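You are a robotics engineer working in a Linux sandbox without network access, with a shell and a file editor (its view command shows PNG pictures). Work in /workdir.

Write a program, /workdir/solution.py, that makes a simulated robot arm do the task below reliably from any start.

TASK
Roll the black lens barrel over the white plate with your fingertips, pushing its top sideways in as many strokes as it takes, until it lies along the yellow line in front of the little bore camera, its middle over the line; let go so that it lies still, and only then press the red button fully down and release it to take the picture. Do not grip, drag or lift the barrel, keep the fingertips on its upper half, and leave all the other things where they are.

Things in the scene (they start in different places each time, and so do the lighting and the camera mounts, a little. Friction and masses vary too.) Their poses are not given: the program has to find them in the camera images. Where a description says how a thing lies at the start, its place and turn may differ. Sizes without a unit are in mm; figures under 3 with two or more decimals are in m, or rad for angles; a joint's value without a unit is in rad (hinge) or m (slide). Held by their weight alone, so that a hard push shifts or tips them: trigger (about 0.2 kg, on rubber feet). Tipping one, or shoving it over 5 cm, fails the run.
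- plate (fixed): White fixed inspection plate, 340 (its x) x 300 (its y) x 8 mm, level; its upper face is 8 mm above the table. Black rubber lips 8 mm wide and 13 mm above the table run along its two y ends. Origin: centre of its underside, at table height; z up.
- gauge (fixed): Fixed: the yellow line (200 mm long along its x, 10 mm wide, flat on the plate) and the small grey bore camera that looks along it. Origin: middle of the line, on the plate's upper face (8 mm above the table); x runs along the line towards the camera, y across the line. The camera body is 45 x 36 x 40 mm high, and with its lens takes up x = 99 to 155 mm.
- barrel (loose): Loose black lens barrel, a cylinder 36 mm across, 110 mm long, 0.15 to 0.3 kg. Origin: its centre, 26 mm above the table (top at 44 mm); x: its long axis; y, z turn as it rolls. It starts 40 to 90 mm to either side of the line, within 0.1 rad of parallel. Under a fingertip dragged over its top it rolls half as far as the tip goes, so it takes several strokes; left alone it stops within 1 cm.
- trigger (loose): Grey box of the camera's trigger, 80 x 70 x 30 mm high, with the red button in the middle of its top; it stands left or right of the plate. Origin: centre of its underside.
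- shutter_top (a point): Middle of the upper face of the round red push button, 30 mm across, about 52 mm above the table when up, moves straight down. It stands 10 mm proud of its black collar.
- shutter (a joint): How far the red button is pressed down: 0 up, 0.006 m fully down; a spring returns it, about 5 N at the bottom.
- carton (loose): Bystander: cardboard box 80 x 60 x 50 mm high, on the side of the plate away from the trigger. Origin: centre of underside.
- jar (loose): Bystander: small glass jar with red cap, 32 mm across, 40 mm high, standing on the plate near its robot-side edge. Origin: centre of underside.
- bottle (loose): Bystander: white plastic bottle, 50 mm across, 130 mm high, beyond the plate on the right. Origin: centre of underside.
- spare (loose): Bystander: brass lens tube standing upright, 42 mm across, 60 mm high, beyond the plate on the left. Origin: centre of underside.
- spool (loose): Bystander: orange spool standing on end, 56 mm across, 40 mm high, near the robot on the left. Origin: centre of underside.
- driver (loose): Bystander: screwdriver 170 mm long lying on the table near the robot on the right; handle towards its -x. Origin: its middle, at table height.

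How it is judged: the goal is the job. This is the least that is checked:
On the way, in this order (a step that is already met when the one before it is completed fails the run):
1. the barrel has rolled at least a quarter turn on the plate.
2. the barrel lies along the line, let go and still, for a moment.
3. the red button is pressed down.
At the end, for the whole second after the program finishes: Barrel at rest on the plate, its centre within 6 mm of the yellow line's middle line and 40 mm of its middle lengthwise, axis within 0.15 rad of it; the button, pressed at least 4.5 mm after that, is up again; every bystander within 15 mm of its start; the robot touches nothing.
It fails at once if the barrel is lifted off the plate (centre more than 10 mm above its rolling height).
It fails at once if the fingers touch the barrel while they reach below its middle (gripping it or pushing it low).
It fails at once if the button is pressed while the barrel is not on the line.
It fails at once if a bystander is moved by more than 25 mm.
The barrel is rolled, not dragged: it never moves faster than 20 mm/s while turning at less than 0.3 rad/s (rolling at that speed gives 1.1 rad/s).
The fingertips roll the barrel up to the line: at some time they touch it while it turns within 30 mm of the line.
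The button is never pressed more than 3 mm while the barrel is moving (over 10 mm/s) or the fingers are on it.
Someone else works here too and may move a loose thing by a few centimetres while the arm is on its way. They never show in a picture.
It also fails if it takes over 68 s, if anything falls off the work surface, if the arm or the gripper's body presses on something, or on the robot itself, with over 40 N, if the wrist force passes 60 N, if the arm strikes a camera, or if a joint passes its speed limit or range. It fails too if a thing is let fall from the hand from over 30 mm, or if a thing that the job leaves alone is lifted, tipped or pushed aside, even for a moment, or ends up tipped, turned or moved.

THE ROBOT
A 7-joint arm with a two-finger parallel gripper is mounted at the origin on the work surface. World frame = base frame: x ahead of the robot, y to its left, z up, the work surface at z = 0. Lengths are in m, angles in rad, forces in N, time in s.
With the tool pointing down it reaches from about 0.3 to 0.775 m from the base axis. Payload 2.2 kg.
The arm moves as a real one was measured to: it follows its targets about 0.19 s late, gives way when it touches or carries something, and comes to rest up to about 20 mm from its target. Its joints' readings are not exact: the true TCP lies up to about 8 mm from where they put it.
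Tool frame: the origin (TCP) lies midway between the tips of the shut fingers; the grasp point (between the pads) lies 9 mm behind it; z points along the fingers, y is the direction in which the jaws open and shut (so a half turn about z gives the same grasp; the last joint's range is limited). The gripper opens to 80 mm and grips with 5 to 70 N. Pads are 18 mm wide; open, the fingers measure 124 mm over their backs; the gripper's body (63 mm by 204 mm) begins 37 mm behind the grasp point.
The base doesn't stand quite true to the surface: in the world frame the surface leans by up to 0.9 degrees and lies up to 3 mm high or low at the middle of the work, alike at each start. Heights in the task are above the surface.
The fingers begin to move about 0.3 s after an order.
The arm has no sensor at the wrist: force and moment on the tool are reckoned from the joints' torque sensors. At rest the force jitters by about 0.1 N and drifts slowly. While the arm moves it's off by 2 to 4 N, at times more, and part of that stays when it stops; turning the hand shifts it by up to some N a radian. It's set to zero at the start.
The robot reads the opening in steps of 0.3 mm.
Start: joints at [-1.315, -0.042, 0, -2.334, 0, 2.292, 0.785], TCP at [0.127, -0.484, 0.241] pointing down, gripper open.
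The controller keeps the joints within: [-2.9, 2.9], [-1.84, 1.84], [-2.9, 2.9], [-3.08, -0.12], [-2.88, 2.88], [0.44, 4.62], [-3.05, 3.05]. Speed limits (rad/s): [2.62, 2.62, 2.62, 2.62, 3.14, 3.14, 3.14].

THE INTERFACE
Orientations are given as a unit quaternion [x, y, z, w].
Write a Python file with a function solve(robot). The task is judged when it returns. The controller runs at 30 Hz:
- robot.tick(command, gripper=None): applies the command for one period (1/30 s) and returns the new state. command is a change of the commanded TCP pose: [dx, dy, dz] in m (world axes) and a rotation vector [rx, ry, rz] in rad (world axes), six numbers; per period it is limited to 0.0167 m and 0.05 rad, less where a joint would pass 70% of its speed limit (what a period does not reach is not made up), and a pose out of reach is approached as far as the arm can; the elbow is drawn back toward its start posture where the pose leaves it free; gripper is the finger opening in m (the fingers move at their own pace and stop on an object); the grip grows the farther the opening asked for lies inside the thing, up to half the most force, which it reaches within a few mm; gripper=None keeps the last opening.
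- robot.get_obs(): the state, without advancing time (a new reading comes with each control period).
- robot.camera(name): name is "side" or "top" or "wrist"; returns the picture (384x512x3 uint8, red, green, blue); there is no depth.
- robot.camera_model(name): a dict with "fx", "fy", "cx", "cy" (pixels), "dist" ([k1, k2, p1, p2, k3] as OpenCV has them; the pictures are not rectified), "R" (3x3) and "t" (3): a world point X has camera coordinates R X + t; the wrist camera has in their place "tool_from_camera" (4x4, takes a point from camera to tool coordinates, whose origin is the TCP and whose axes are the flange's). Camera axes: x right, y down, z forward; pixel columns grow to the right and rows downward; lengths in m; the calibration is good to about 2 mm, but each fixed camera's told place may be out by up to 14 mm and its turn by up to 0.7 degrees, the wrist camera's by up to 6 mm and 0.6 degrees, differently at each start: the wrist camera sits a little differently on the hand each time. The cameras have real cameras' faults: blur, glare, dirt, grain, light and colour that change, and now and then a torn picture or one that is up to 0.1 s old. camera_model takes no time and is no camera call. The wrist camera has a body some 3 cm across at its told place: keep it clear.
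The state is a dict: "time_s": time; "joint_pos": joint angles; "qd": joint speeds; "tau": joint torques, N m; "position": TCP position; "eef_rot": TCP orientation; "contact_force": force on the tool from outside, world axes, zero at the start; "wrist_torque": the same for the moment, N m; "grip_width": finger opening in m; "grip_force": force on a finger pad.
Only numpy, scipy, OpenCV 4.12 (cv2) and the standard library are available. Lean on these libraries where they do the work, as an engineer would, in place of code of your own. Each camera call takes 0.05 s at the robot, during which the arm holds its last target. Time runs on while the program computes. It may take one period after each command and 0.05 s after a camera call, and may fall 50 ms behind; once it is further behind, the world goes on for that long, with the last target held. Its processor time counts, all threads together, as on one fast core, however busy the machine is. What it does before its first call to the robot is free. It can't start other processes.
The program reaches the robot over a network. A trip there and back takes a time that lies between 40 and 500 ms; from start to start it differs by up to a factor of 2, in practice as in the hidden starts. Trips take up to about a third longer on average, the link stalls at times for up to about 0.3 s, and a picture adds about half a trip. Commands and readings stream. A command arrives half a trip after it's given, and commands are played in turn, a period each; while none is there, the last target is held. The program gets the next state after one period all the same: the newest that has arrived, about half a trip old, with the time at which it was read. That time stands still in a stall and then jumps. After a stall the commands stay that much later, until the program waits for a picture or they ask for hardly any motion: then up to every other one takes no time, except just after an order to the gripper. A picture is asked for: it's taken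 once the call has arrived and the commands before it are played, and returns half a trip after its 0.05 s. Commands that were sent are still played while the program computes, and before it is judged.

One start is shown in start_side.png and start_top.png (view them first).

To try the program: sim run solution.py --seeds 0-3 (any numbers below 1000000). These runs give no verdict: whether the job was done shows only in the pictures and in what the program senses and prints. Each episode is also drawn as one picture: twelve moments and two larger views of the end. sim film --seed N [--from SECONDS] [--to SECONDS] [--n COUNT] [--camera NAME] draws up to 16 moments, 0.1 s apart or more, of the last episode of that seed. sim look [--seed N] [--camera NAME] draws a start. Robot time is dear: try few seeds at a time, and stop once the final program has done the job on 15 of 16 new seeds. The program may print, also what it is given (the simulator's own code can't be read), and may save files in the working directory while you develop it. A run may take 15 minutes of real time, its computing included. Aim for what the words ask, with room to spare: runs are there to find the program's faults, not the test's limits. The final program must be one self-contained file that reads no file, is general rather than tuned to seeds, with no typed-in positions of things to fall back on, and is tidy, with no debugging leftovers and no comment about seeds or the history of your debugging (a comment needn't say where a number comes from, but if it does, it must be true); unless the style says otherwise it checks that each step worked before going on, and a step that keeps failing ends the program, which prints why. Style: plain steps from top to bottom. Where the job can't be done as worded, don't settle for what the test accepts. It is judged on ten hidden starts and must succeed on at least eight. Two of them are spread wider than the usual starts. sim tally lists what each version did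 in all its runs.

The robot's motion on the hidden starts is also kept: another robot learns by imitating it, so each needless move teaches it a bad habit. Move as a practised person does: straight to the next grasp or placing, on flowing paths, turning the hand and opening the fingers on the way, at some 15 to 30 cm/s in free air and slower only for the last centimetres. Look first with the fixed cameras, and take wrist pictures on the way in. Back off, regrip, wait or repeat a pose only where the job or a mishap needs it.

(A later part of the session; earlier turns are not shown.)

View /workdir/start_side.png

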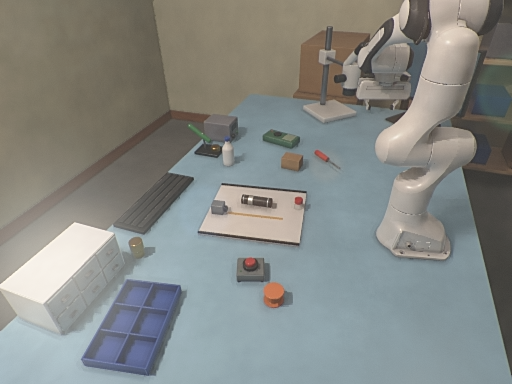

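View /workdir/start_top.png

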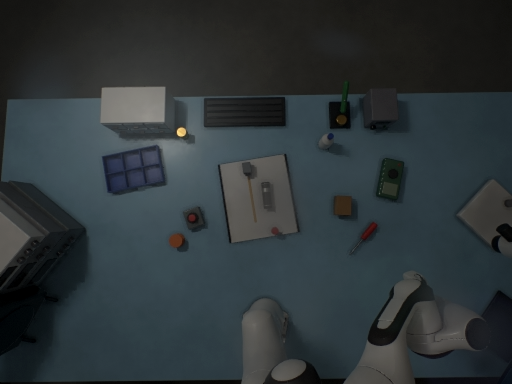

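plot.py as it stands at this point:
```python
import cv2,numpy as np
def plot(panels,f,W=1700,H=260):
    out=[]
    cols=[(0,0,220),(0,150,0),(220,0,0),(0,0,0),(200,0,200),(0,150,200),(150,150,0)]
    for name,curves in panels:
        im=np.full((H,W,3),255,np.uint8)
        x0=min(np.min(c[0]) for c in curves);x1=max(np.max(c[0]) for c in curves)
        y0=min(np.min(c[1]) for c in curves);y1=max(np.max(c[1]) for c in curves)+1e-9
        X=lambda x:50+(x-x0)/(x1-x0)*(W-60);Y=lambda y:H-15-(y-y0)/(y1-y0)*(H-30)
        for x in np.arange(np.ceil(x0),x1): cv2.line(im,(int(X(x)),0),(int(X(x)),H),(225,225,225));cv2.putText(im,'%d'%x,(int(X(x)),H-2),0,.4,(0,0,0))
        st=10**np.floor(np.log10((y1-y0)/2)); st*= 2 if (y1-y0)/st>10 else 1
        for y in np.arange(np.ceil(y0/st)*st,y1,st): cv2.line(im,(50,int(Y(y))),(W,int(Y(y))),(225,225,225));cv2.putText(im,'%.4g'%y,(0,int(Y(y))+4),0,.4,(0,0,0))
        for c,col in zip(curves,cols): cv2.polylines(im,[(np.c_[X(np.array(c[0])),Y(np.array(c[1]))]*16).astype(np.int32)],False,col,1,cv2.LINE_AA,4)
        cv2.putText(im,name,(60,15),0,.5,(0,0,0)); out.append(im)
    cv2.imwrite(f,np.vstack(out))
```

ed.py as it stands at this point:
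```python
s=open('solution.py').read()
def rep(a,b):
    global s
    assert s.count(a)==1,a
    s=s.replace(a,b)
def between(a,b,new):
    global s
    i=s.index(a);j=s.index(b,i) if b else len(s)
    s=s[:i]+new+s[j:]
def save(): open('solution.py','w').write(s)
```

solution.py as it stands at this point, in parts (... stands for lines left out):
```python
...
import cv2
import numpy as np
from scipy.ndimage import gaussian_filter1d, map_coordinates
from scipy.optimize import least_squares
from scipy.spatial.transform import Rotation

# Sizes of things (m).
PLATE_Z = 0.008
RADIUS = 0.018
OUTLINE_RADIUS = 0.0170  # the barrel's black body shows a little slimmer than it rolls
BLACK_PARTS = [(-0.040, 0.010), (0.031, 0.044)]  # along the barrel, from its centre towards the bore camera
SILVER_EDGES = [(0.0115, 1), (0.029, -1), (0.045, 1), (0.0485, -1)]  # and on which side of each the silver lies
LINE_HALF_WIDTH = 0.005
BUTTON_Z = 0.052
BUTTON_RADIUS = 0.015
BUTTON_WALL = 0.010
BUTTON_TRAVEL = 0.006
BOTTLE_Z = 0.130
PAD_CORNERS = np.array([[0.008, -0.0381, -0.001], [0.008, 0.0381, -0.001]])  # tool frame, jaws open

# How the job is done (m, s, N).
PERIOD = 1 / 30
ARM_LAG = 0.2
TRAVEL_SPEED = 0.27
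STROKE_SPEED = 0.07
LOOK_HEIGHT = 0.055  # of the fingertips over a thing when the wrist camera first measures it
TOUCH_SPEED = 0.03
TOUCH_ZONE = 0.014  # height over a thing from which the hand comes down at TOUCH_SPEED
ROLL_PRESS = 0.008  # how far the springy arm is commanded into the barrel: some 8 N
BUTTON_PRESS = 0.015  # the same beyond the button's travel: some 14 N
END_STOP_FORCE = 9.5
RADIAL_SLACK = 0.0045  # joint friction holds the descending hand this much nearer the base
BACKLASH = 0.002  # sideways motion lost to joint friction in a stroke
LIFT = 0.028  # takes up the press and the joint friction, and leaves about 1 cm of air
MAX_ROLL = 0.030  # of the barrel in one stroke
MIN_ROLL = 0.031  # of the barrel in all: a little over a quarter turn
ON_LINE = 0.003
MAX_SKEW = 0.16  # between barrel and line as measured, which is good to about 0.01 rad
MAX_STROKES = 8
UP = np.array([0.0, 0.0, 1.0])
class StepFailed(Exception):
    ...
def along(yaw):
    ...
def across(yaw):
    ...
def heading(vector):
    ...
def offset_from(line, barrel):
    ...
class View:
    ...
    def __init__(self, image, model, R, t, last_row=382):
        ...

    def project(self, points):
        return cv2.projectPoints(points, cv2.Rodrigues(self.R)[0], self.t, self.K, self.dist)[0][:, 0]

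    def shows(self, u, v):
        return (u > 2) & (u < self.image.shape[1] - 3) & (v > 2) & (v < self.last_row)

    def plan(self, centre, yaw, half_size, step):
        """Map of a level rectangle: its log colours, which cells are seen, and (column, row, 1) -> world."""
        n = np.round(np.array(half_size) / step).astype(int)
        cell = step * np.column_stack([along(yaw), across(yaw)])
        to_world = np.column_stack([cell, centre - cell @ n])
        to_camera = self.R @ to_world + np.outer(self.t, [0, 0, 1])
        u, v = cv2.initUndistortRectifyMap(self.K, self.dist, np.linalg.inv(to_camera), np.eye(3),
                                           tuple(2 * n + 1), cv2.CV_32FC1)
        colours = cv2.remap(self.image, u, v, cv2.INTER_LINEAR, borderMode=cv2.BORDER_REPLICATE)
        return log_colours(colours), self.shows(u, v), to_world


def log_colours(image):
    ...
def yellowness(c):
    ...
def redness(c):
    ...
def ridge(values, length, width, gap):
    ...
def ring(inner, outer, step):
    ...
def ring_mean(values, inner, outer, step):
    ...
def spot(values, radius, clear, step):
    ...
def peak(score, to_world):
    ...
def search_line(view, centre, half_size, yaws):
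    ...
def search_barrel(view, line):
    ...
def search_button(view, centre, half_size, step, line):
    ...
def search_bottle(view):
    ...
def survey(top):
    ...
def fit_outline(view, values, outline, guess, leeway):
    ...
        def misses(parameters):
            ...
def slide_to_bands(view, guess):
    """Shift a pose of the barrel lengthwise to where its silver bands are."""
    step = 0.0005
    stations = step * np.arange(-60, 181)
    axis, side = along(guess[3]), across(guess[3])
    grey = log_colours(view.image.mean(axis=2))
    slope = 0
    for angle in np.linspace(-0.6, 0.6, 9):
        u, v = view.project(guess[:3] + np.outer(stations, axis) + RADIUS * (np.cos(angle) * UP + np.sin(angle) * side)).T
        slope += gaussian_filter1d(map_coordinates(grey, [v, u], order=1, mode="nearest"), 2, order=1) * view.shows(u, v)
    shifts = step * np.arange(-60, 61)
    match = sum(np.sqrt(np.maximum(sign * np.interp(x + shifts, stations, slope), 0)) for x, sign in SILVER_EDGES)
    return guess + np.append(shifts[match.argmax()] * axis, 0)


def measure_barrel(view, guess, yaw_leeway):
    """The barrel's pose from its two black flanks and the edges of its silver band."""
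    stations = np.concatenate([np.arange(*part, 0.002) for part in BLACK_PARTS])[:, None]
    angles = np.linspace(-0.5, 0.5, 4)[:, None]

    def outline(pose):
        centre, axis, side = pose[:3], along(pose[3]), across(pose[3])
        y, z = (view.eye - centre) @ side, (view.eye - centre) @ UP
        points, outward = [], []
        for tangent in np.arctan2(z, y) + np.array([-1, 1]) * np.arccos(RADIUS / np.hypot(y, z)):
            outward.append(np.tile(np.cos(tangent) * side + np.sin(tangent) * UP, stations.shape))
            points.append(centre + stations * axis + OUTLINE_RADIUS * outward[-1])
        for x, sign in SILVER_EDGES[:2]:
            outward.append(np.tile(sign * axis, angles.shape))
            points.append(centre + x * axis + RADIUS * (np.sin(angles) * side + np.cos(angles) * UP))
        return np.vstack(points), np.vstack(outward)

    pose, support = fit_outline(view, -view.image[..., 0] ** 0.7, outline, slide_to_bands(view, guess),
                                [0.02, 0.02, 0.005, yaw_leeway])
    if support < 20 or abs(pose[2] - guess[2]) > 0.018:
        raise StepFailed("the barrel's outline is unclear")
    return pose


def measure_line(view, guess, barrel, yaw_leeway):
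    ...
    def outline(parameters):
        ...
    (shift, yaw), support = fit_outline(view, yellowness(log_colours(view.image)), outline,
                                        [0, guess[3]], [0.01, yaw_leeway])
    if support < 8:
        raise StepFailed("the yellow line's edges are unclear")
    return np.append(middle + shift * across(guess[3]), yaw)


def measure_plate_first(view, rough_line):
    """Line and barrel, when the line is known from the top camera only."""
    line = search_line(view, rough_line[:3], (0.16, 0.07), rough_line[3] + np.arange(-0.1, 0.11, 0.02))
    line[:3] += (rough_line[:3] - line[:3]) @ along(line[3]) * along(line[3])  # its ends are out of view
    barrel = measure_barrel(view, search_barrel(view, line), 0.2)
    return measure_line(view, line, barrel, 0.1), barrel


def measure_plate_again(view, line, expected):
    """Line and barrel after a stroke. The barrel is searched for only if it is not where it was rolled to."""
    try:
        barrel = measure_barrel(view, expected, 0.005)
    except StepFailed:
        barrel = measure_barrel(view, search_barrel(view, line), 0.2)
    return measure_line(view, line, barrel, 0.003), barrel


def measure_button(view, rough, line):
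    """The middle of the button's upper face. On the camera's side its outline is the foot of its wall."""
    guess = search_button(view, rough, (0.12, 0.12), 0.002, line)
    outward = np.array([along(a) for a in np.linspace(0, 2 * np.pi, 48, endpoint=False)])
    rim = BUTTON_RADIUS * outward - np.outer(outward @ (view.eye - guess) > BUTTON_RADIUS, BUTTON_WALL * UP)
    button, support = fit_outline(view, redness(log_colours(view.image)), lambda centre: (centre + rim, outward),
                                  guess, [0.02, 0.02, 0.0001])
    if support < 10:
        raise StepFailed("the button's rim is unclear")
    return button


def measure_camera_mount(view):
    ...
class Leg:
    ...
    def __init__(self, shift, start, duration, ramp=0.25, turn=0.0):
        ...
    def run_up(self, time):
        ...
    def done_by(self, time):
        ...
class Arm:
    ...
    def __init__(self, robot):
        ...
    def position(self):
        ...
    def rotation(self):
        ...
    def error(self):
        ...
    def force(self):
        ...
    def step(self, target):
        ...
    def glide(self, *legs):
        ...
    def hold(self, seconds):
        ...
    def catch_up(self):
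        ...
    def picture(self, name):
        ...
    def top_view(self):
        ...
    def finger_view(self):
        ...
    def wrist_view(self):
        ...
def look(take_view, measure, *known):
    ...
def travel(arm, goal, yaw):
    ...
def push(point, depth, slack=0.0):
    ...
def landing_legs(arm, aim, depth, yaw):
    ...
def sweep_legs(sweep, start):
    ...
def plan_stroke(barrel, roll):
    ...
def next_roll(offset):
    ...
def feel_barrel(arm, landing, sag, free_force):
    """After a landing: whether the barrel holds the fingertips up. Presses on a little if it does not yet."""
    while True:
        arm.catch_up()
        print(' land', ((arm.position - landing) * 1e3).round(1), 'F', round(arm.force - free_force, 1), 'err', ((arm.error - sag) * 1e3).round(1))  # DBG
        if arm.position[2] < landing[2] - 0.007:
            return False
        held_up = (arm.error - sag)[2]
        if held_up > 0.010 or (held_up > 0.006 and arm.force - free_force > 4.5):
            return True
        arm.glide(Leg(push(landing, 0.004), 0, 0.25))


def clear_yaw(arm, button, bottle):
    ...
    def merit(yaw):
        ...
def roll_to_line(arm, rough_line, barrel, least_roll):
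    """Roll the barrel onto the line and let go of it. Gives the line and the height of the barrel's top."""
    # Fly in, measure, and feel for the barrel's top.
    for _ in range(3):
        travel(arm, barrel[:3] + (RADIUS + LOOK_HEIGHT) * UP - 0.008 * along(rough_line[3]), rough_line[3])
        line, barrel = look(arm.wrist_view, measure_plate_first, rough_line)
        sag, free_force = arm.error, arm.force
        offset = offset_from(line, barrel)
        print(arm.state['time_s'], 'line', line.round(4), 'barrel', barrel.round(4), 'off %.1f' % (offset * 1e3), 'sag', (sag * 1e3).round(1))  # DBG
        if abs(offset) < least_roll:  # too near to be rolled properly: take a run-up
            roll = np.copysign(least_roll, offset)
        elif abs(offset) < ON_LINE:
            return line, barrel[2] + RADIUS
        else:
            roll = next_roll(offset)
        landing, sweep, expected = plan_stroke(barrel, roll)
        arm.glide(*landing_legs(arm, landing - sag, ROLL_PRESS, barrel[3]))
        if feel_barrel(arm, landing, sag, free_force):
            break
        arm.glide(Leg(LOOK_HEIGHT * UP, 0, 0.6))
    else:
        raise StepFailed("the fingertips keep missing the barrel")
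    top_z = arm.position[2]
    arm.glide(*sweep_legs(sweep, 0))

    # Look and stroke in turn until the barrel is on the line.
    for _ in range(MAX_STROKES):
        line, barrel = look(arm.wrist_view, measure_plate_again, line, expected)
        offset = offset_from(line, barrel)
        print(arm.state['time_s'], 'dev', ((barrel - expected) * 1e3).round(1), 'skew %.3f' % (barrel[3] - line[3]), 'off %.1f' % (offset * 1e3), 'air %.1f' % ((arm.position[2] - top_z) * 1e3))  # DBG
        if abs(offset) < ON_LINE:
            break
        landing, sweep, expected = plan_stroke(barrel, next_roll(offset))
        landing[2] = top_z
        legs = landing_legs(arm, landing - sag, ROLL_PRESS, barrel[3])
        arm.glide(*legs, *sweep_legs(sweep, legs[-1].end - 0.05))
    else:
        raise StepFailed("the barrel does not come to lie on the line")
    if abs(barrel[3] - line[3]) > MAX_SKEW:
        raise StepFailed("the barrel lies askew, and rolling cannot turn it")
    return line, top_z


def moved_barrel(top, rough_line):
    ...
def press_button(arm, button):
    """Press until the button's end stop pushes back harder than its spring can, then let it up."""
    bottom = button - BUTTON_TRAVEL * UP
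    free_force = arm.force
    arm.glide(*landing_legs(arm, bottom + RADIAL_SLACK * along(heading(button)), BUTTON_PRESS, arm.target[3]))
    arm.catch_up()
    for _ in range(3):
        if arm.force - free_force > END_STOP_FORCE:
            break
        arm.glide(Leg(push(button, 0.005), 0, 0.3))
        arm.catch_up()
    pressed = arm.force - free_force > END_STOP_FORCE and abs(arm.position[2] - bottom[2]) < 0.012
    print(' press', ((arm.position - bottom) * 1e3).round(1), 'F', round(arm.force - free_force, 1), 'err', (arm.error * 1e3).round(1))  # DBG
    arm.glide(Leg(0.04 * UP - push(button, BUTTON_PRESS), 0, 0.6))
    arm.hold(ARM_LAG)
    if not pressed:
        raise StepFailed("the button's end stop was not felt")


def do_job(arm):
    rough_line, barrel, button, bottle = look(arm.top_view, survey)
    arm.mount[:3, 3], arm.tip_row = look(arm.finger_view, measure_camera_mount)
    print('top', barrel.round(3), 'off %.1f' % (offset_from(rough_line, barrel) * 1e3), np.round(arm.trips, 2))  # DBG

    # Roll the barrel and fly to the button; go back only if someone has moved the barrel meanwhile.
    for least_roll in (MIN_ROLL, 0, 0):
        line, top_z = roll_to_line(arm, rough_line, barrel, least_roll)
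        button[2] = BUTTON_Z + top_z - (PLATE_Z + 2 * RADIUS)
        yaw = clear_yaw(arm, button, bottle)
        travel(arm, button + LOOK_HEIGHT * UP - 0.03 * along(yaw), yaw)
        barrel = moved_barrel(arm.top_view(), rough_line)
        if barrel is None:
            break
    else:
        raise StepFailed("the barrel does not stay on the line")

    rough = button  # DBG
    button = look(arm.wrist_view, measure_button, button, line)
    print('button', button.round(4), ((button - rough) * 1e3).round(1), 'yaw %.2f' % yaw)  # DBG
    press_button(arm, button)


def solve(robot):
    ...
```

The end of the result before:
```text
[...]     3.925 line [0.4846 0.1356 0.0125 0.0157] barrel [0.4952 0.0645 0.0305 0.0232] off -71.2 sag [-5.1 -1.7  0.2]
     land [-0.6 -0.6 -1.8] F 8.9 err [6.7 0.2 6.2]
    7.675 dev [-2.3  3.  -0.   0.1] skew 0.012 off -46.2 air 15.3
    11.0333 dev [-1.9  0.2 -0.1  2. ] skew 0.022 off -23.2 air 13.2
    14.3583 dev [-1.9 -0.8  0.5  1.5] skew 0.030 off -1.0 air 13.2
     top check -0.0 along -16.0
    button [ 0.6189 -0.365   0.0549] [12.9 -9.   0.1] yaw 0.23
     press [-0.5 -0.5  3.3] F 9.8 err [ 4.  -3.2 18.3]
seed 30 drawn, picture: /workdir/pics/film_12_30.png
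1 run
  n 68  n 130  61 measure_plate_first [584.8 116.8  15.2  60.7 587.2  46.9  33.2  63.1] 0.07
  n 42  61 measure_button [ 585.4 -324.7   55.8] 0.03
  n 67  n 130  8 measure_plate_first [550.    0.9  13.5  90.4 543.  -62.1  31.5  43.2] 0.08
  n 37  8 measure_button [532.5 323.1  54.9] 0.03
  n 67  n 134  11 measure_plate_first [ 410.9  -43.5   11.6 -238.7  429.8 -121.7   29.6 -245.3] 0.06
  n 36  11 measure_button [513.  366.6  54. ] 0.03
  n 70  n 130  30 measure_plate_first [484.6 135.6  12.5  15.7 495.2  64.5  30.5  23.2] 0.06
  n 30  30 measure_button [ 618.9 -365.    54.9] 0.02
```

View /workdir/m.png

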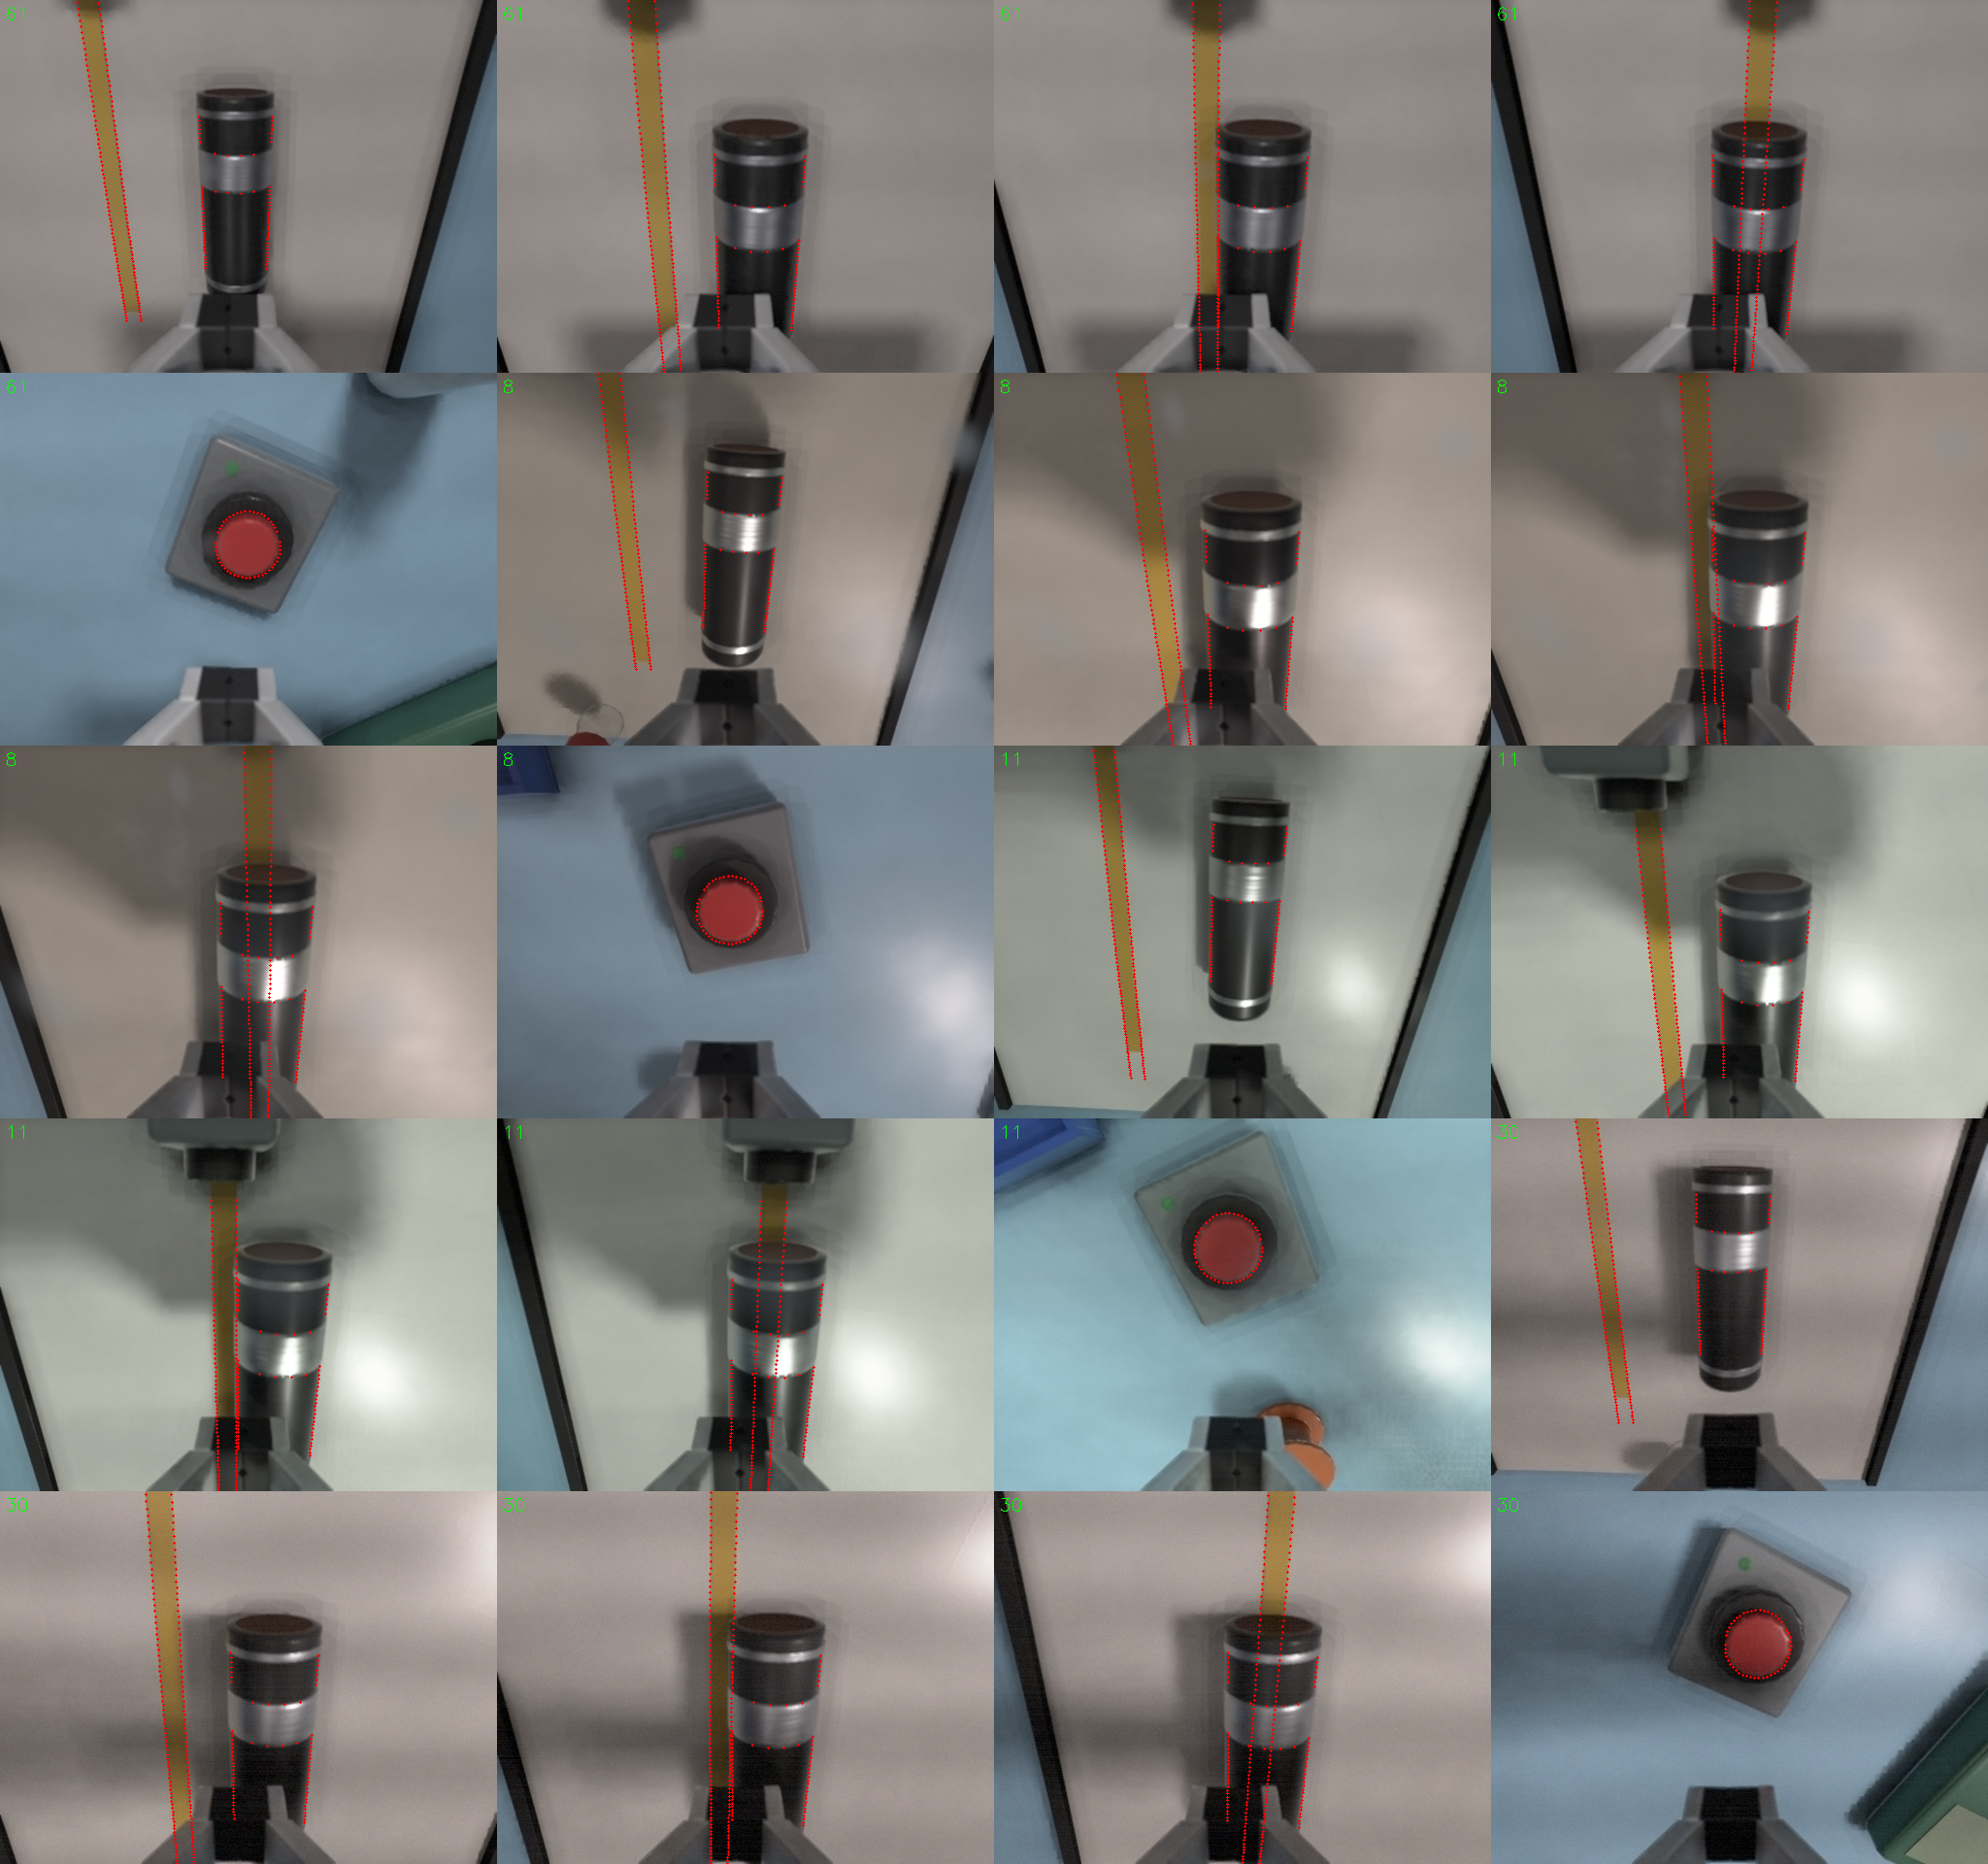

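```bash
cd /workdir; cat > t8.py <<'E'
import pickle,sys,numpy as np;from plot import plot
ps=[]
for s in sys.argv[1:]:
    o,log,pics,calls=pickle.load(open(f'd/r_{s}.pkl','rb'));L=log[pics[-1][3]+22:]
    z=np.array([l[1]['position'][2] for l in L])*1e3;F=np.array([l[1]['contact_force'] for l in L])-pics[-1][2]['contact_force'];t=np.array([l[1]['time_s'] for l in L])
    ps.append((s+' zmin %.1f'%z.min(),[(t,np.minimum(z-z.min(),18)),(t,F[:,0]),(t,F[:,2])]))
plot(ps,'m.png',W=1200)
E
python3 t8.py 0 9 61 8 11 30
```

View /workdir/m.png

View /workdir/pics/film_12_30.png

View /workdir/m2.png

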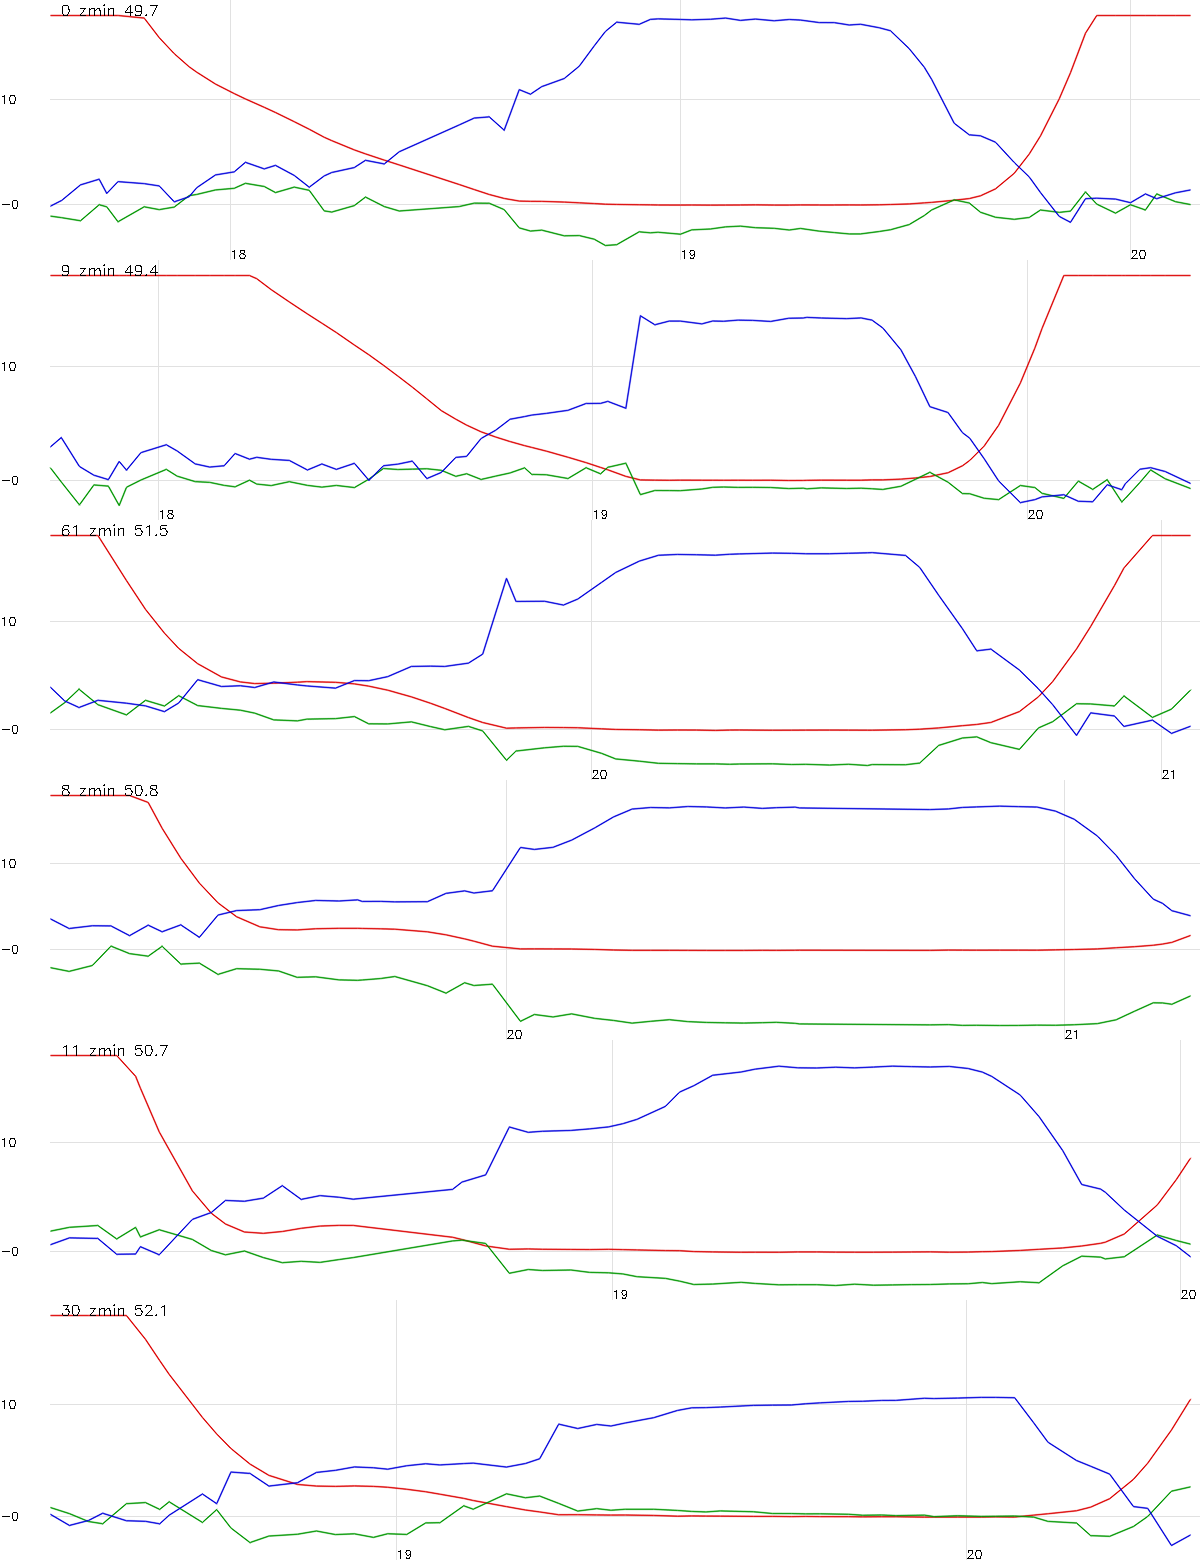

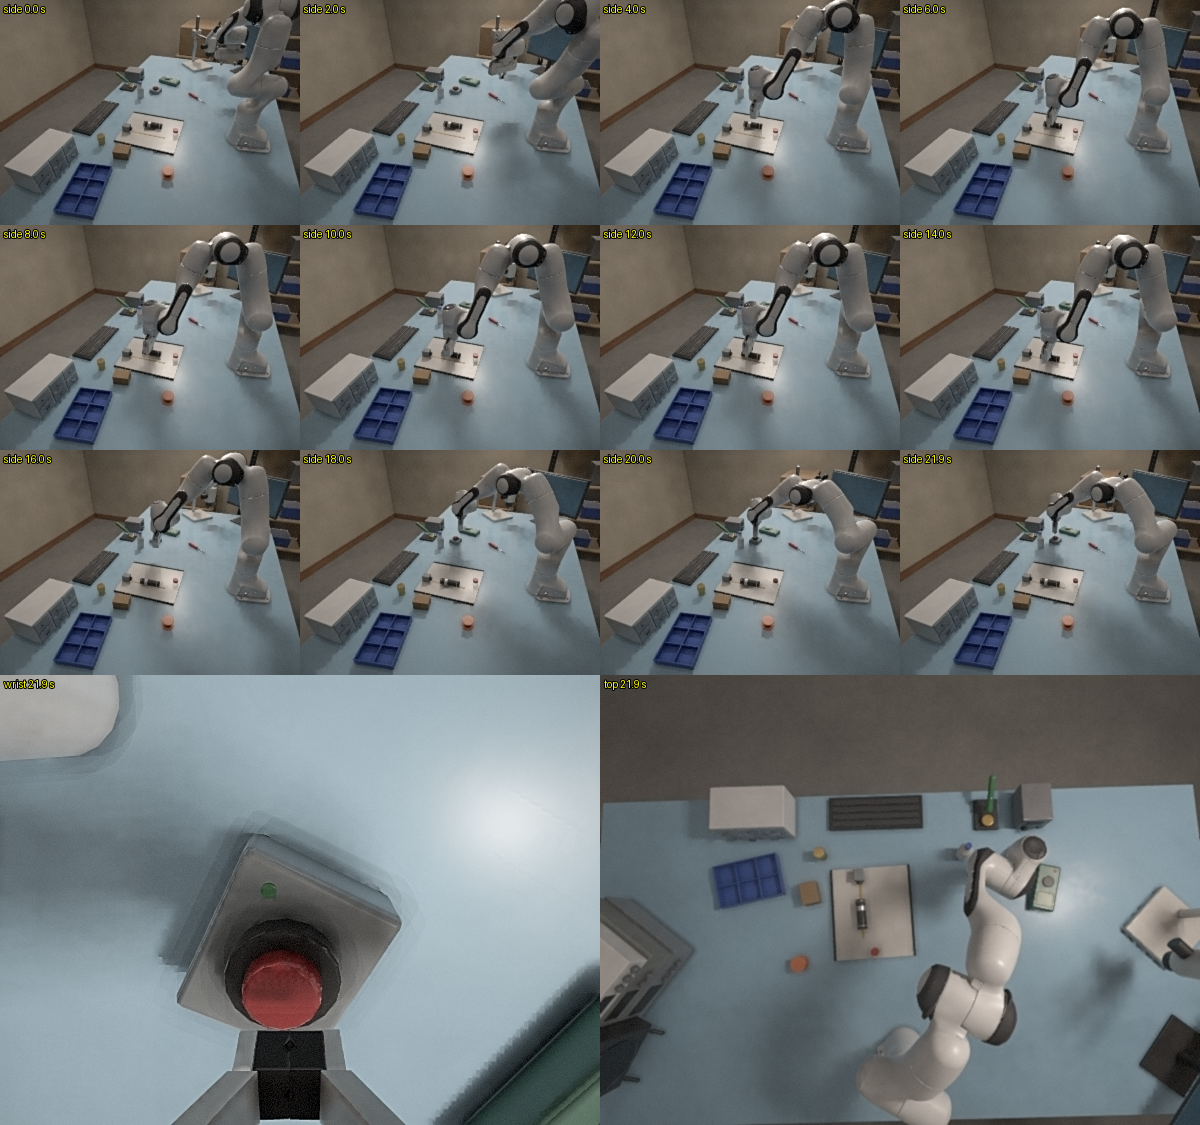

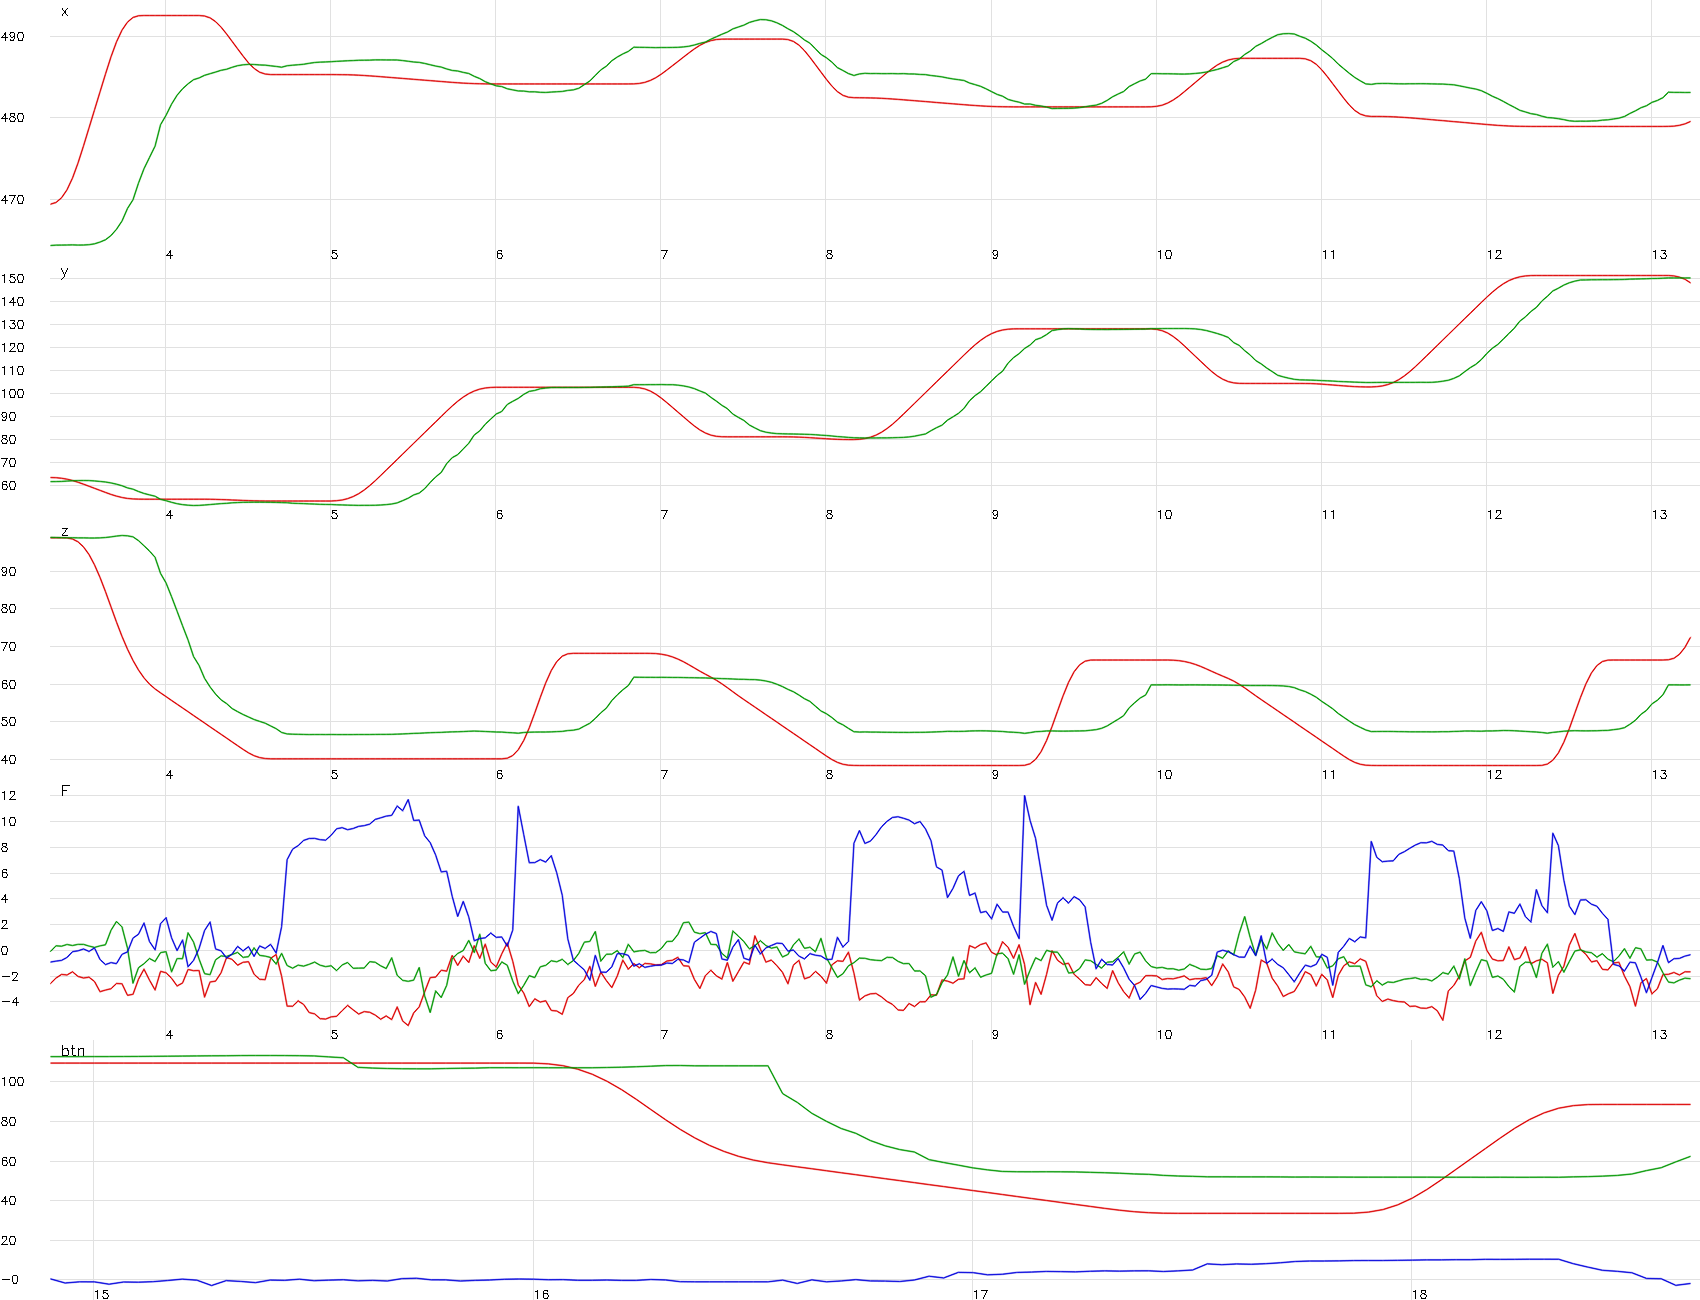

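```bash
cd /workdir; cat > e5.py <<'E'
from ed import *
rep("OUTLINE_RADIUS = 0.0170","OUTLINE_RADIUS = 0.0172")
rep("ROLL_PRESS = 0.008  # how far the springy arm is commanded into the barrel: some 8 N","ROLL_PRESS = 0.010  # how far the springy arm is commanded into the barrel: some 10 N")
rep("LIFT = 0.028","LIFT = 0.030");rep("STROKE_SPEED = 0.07","STROKE_SPEED = 0.06")
rep("held_up > 0.010 or","held_up > 0.011 or")
rep("    arm.glide(*landing_legs(arm, bottom + RADIAL_SLACK * along(heading(button)), BUTTON_PRESS, arm.target[3]))\n","""    aim = button + 1.5 * RADIAL_SLACK * along(heading(button))
    arm.glide(*landing_legs(arm, aim, BUTTON_TRAVEL + BUTTON_PRESS, arm.target[3]))
""")
rep('''    if support < 20 or abs(pose[2] - guess[2]) > 0.018:
''','''    points, outward = (part[:2 * len(stations)] for part in outline(pose))
    red = log_colours(view.image[..., 0])
    contrast = view.sample(red, points + 0.0015 * outward) - view.sample(red, points - 0.0015 * outward)
    dark_per_flank = (contrast > 0.07).reshape(2, -1).sum(axis=1)
    if support < 20 or dark_per_flank.min() < 10 or abs(pose[2] - guess[2]) > 0.018:
''')
rep('''    def plan(self''','''    def sample(self, values, points):
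        """The values, given per pixel, at these points; NaN where they are out of sight."""
        u, v = self.project(points).T
        return np.where(self.shows(u, v), map_coordinates(values, [v, u], order=1), np.nan)

    def plan(self''')
between("        u, v = view.project(guess[:3]","    shifts = ","""        points = guess[:3] + np.outer(stations, axis) + RADIUS * (np.cos(angle) * UP + np.sin(angle) * side)
        slope += np.nan_to_num(gaussian_filter1d(view.sample(grey, points), 2, order=1))
""")
save()
E
python3 e5.py
cat > t9.py <<'E'
import sys,pickle,collections;from solution import *
np.set_printoptions(suppress=True)
rng=np.random.default_rng(0);C=collections.Counter()
for s in sys.argv[1:]:
    calls=pickle.load(open(f'd/r_{s}.pkl','rb'))[3]
    for i,(name,d,k) in enumerate(calls):
        V=View.__new__(View);V.__dict__=dict(d);V.image=V.image.astype(np.float32)
        def tr(tag,f,ref,tol):
            try:
                e=f()-ref
                if np.all(abs(e)<tol): C[tag[0],'ok']+=1
                else: C[tag[0],'WRONG']+=1;print(s,i,tag,(e*1e3).round(1))
            except StepFailed as e: C[tag[0],'fail']+=1;print(s,i,tag,e)
        g=lambda r:np.array([offset_from(*r),r[1][0],r[1][2],r[1][3]-r[0][3]])
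        try: ref=globals()[name](V,*k)
        except StepFailed: continue
        tol=[.002,.005,.004,.03]
        if name=='measure_plate_again':
            for dy in(-40,-30,-20,-12,-8,-5,5,8,12,20,30,40):
                tr(('again',dy),lambda:g(measure_plate_again(V,k[0],k[1]+[rng.uniform(-.6,.6)*dy/1e3,dy/1e3,0,0])),g(ref),tol)
            tr(('revisit',),lambda:g(measure_plate_first(V,calls[2][2][0])),g(ref),tol)
        if name=='measure_plate_first':
            for j in range(6): tr(('first',),lambda:g(measure_plate_first(V,k[0]+rng.uniform(-1,1,4)*[.02,.02,.008,.03])),g(ref),tol)
        if name=='measure_button':
            for j in range(4): tr(('btn',),lambda:measure_button(V,k[0]+rng.uniform(-1,1,3)*[.05,.05,0],k[1]),ref,.002)
print(C)
E
python3 t9.py 61 8 11 30
```

```text
61 5 ('again', 8) the yellow line's edges are unclear
8 2 ('first',) the barrel's outline is unclear
8 2 ('first',) the barrel's outline is unclear
8 2 ('first',) the barrel's outline is unclear
8 2 ('first',) the barrel's outline is unclear
8 3 ('again', 12) [  8.8  -7.8 -16.4 -15.6]
8 3 ('again', 20) [  9.   -8.1 -15.9  -2.7]
8 4 ('again', 12) [ 10.8  -6.2 -11.1   5.8]
8 4 ('again', 20) [12.4 -1.7 -4.5  6.4]
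8 5 ('again', 8) [ 13.3  -6.3 -11.4  -3.5]
8 5 ('again', 12) [ 13.3  -6.4 -11.4  -3.4]
8 5 ('again', 20) [13.5 -1.6 -3.7  5.7]
11 3 ('again', -8) [-0.6  5.4 11.4  7.4]
11 4 ('again', -12) [-2.8  4.3  8.9 -1.7]
11 4 ('again', -8) the yellow line's edges are unclear
30 3 ('again', 20) [18.2 -4.4 -8.8 -3.7]
30 4 ('again', 12) [  9.4  -8.6 -15.3 -17.1]
Counter({('again', 'ok'): 131, ('first', 'ok'): 20, ('btn', 'ok'): 16, ('revisit', 'ok'): 12, ('again', 'WRONG'): 11, ('first', 'fail'): 4, ('again', 'fail'): 2})
```

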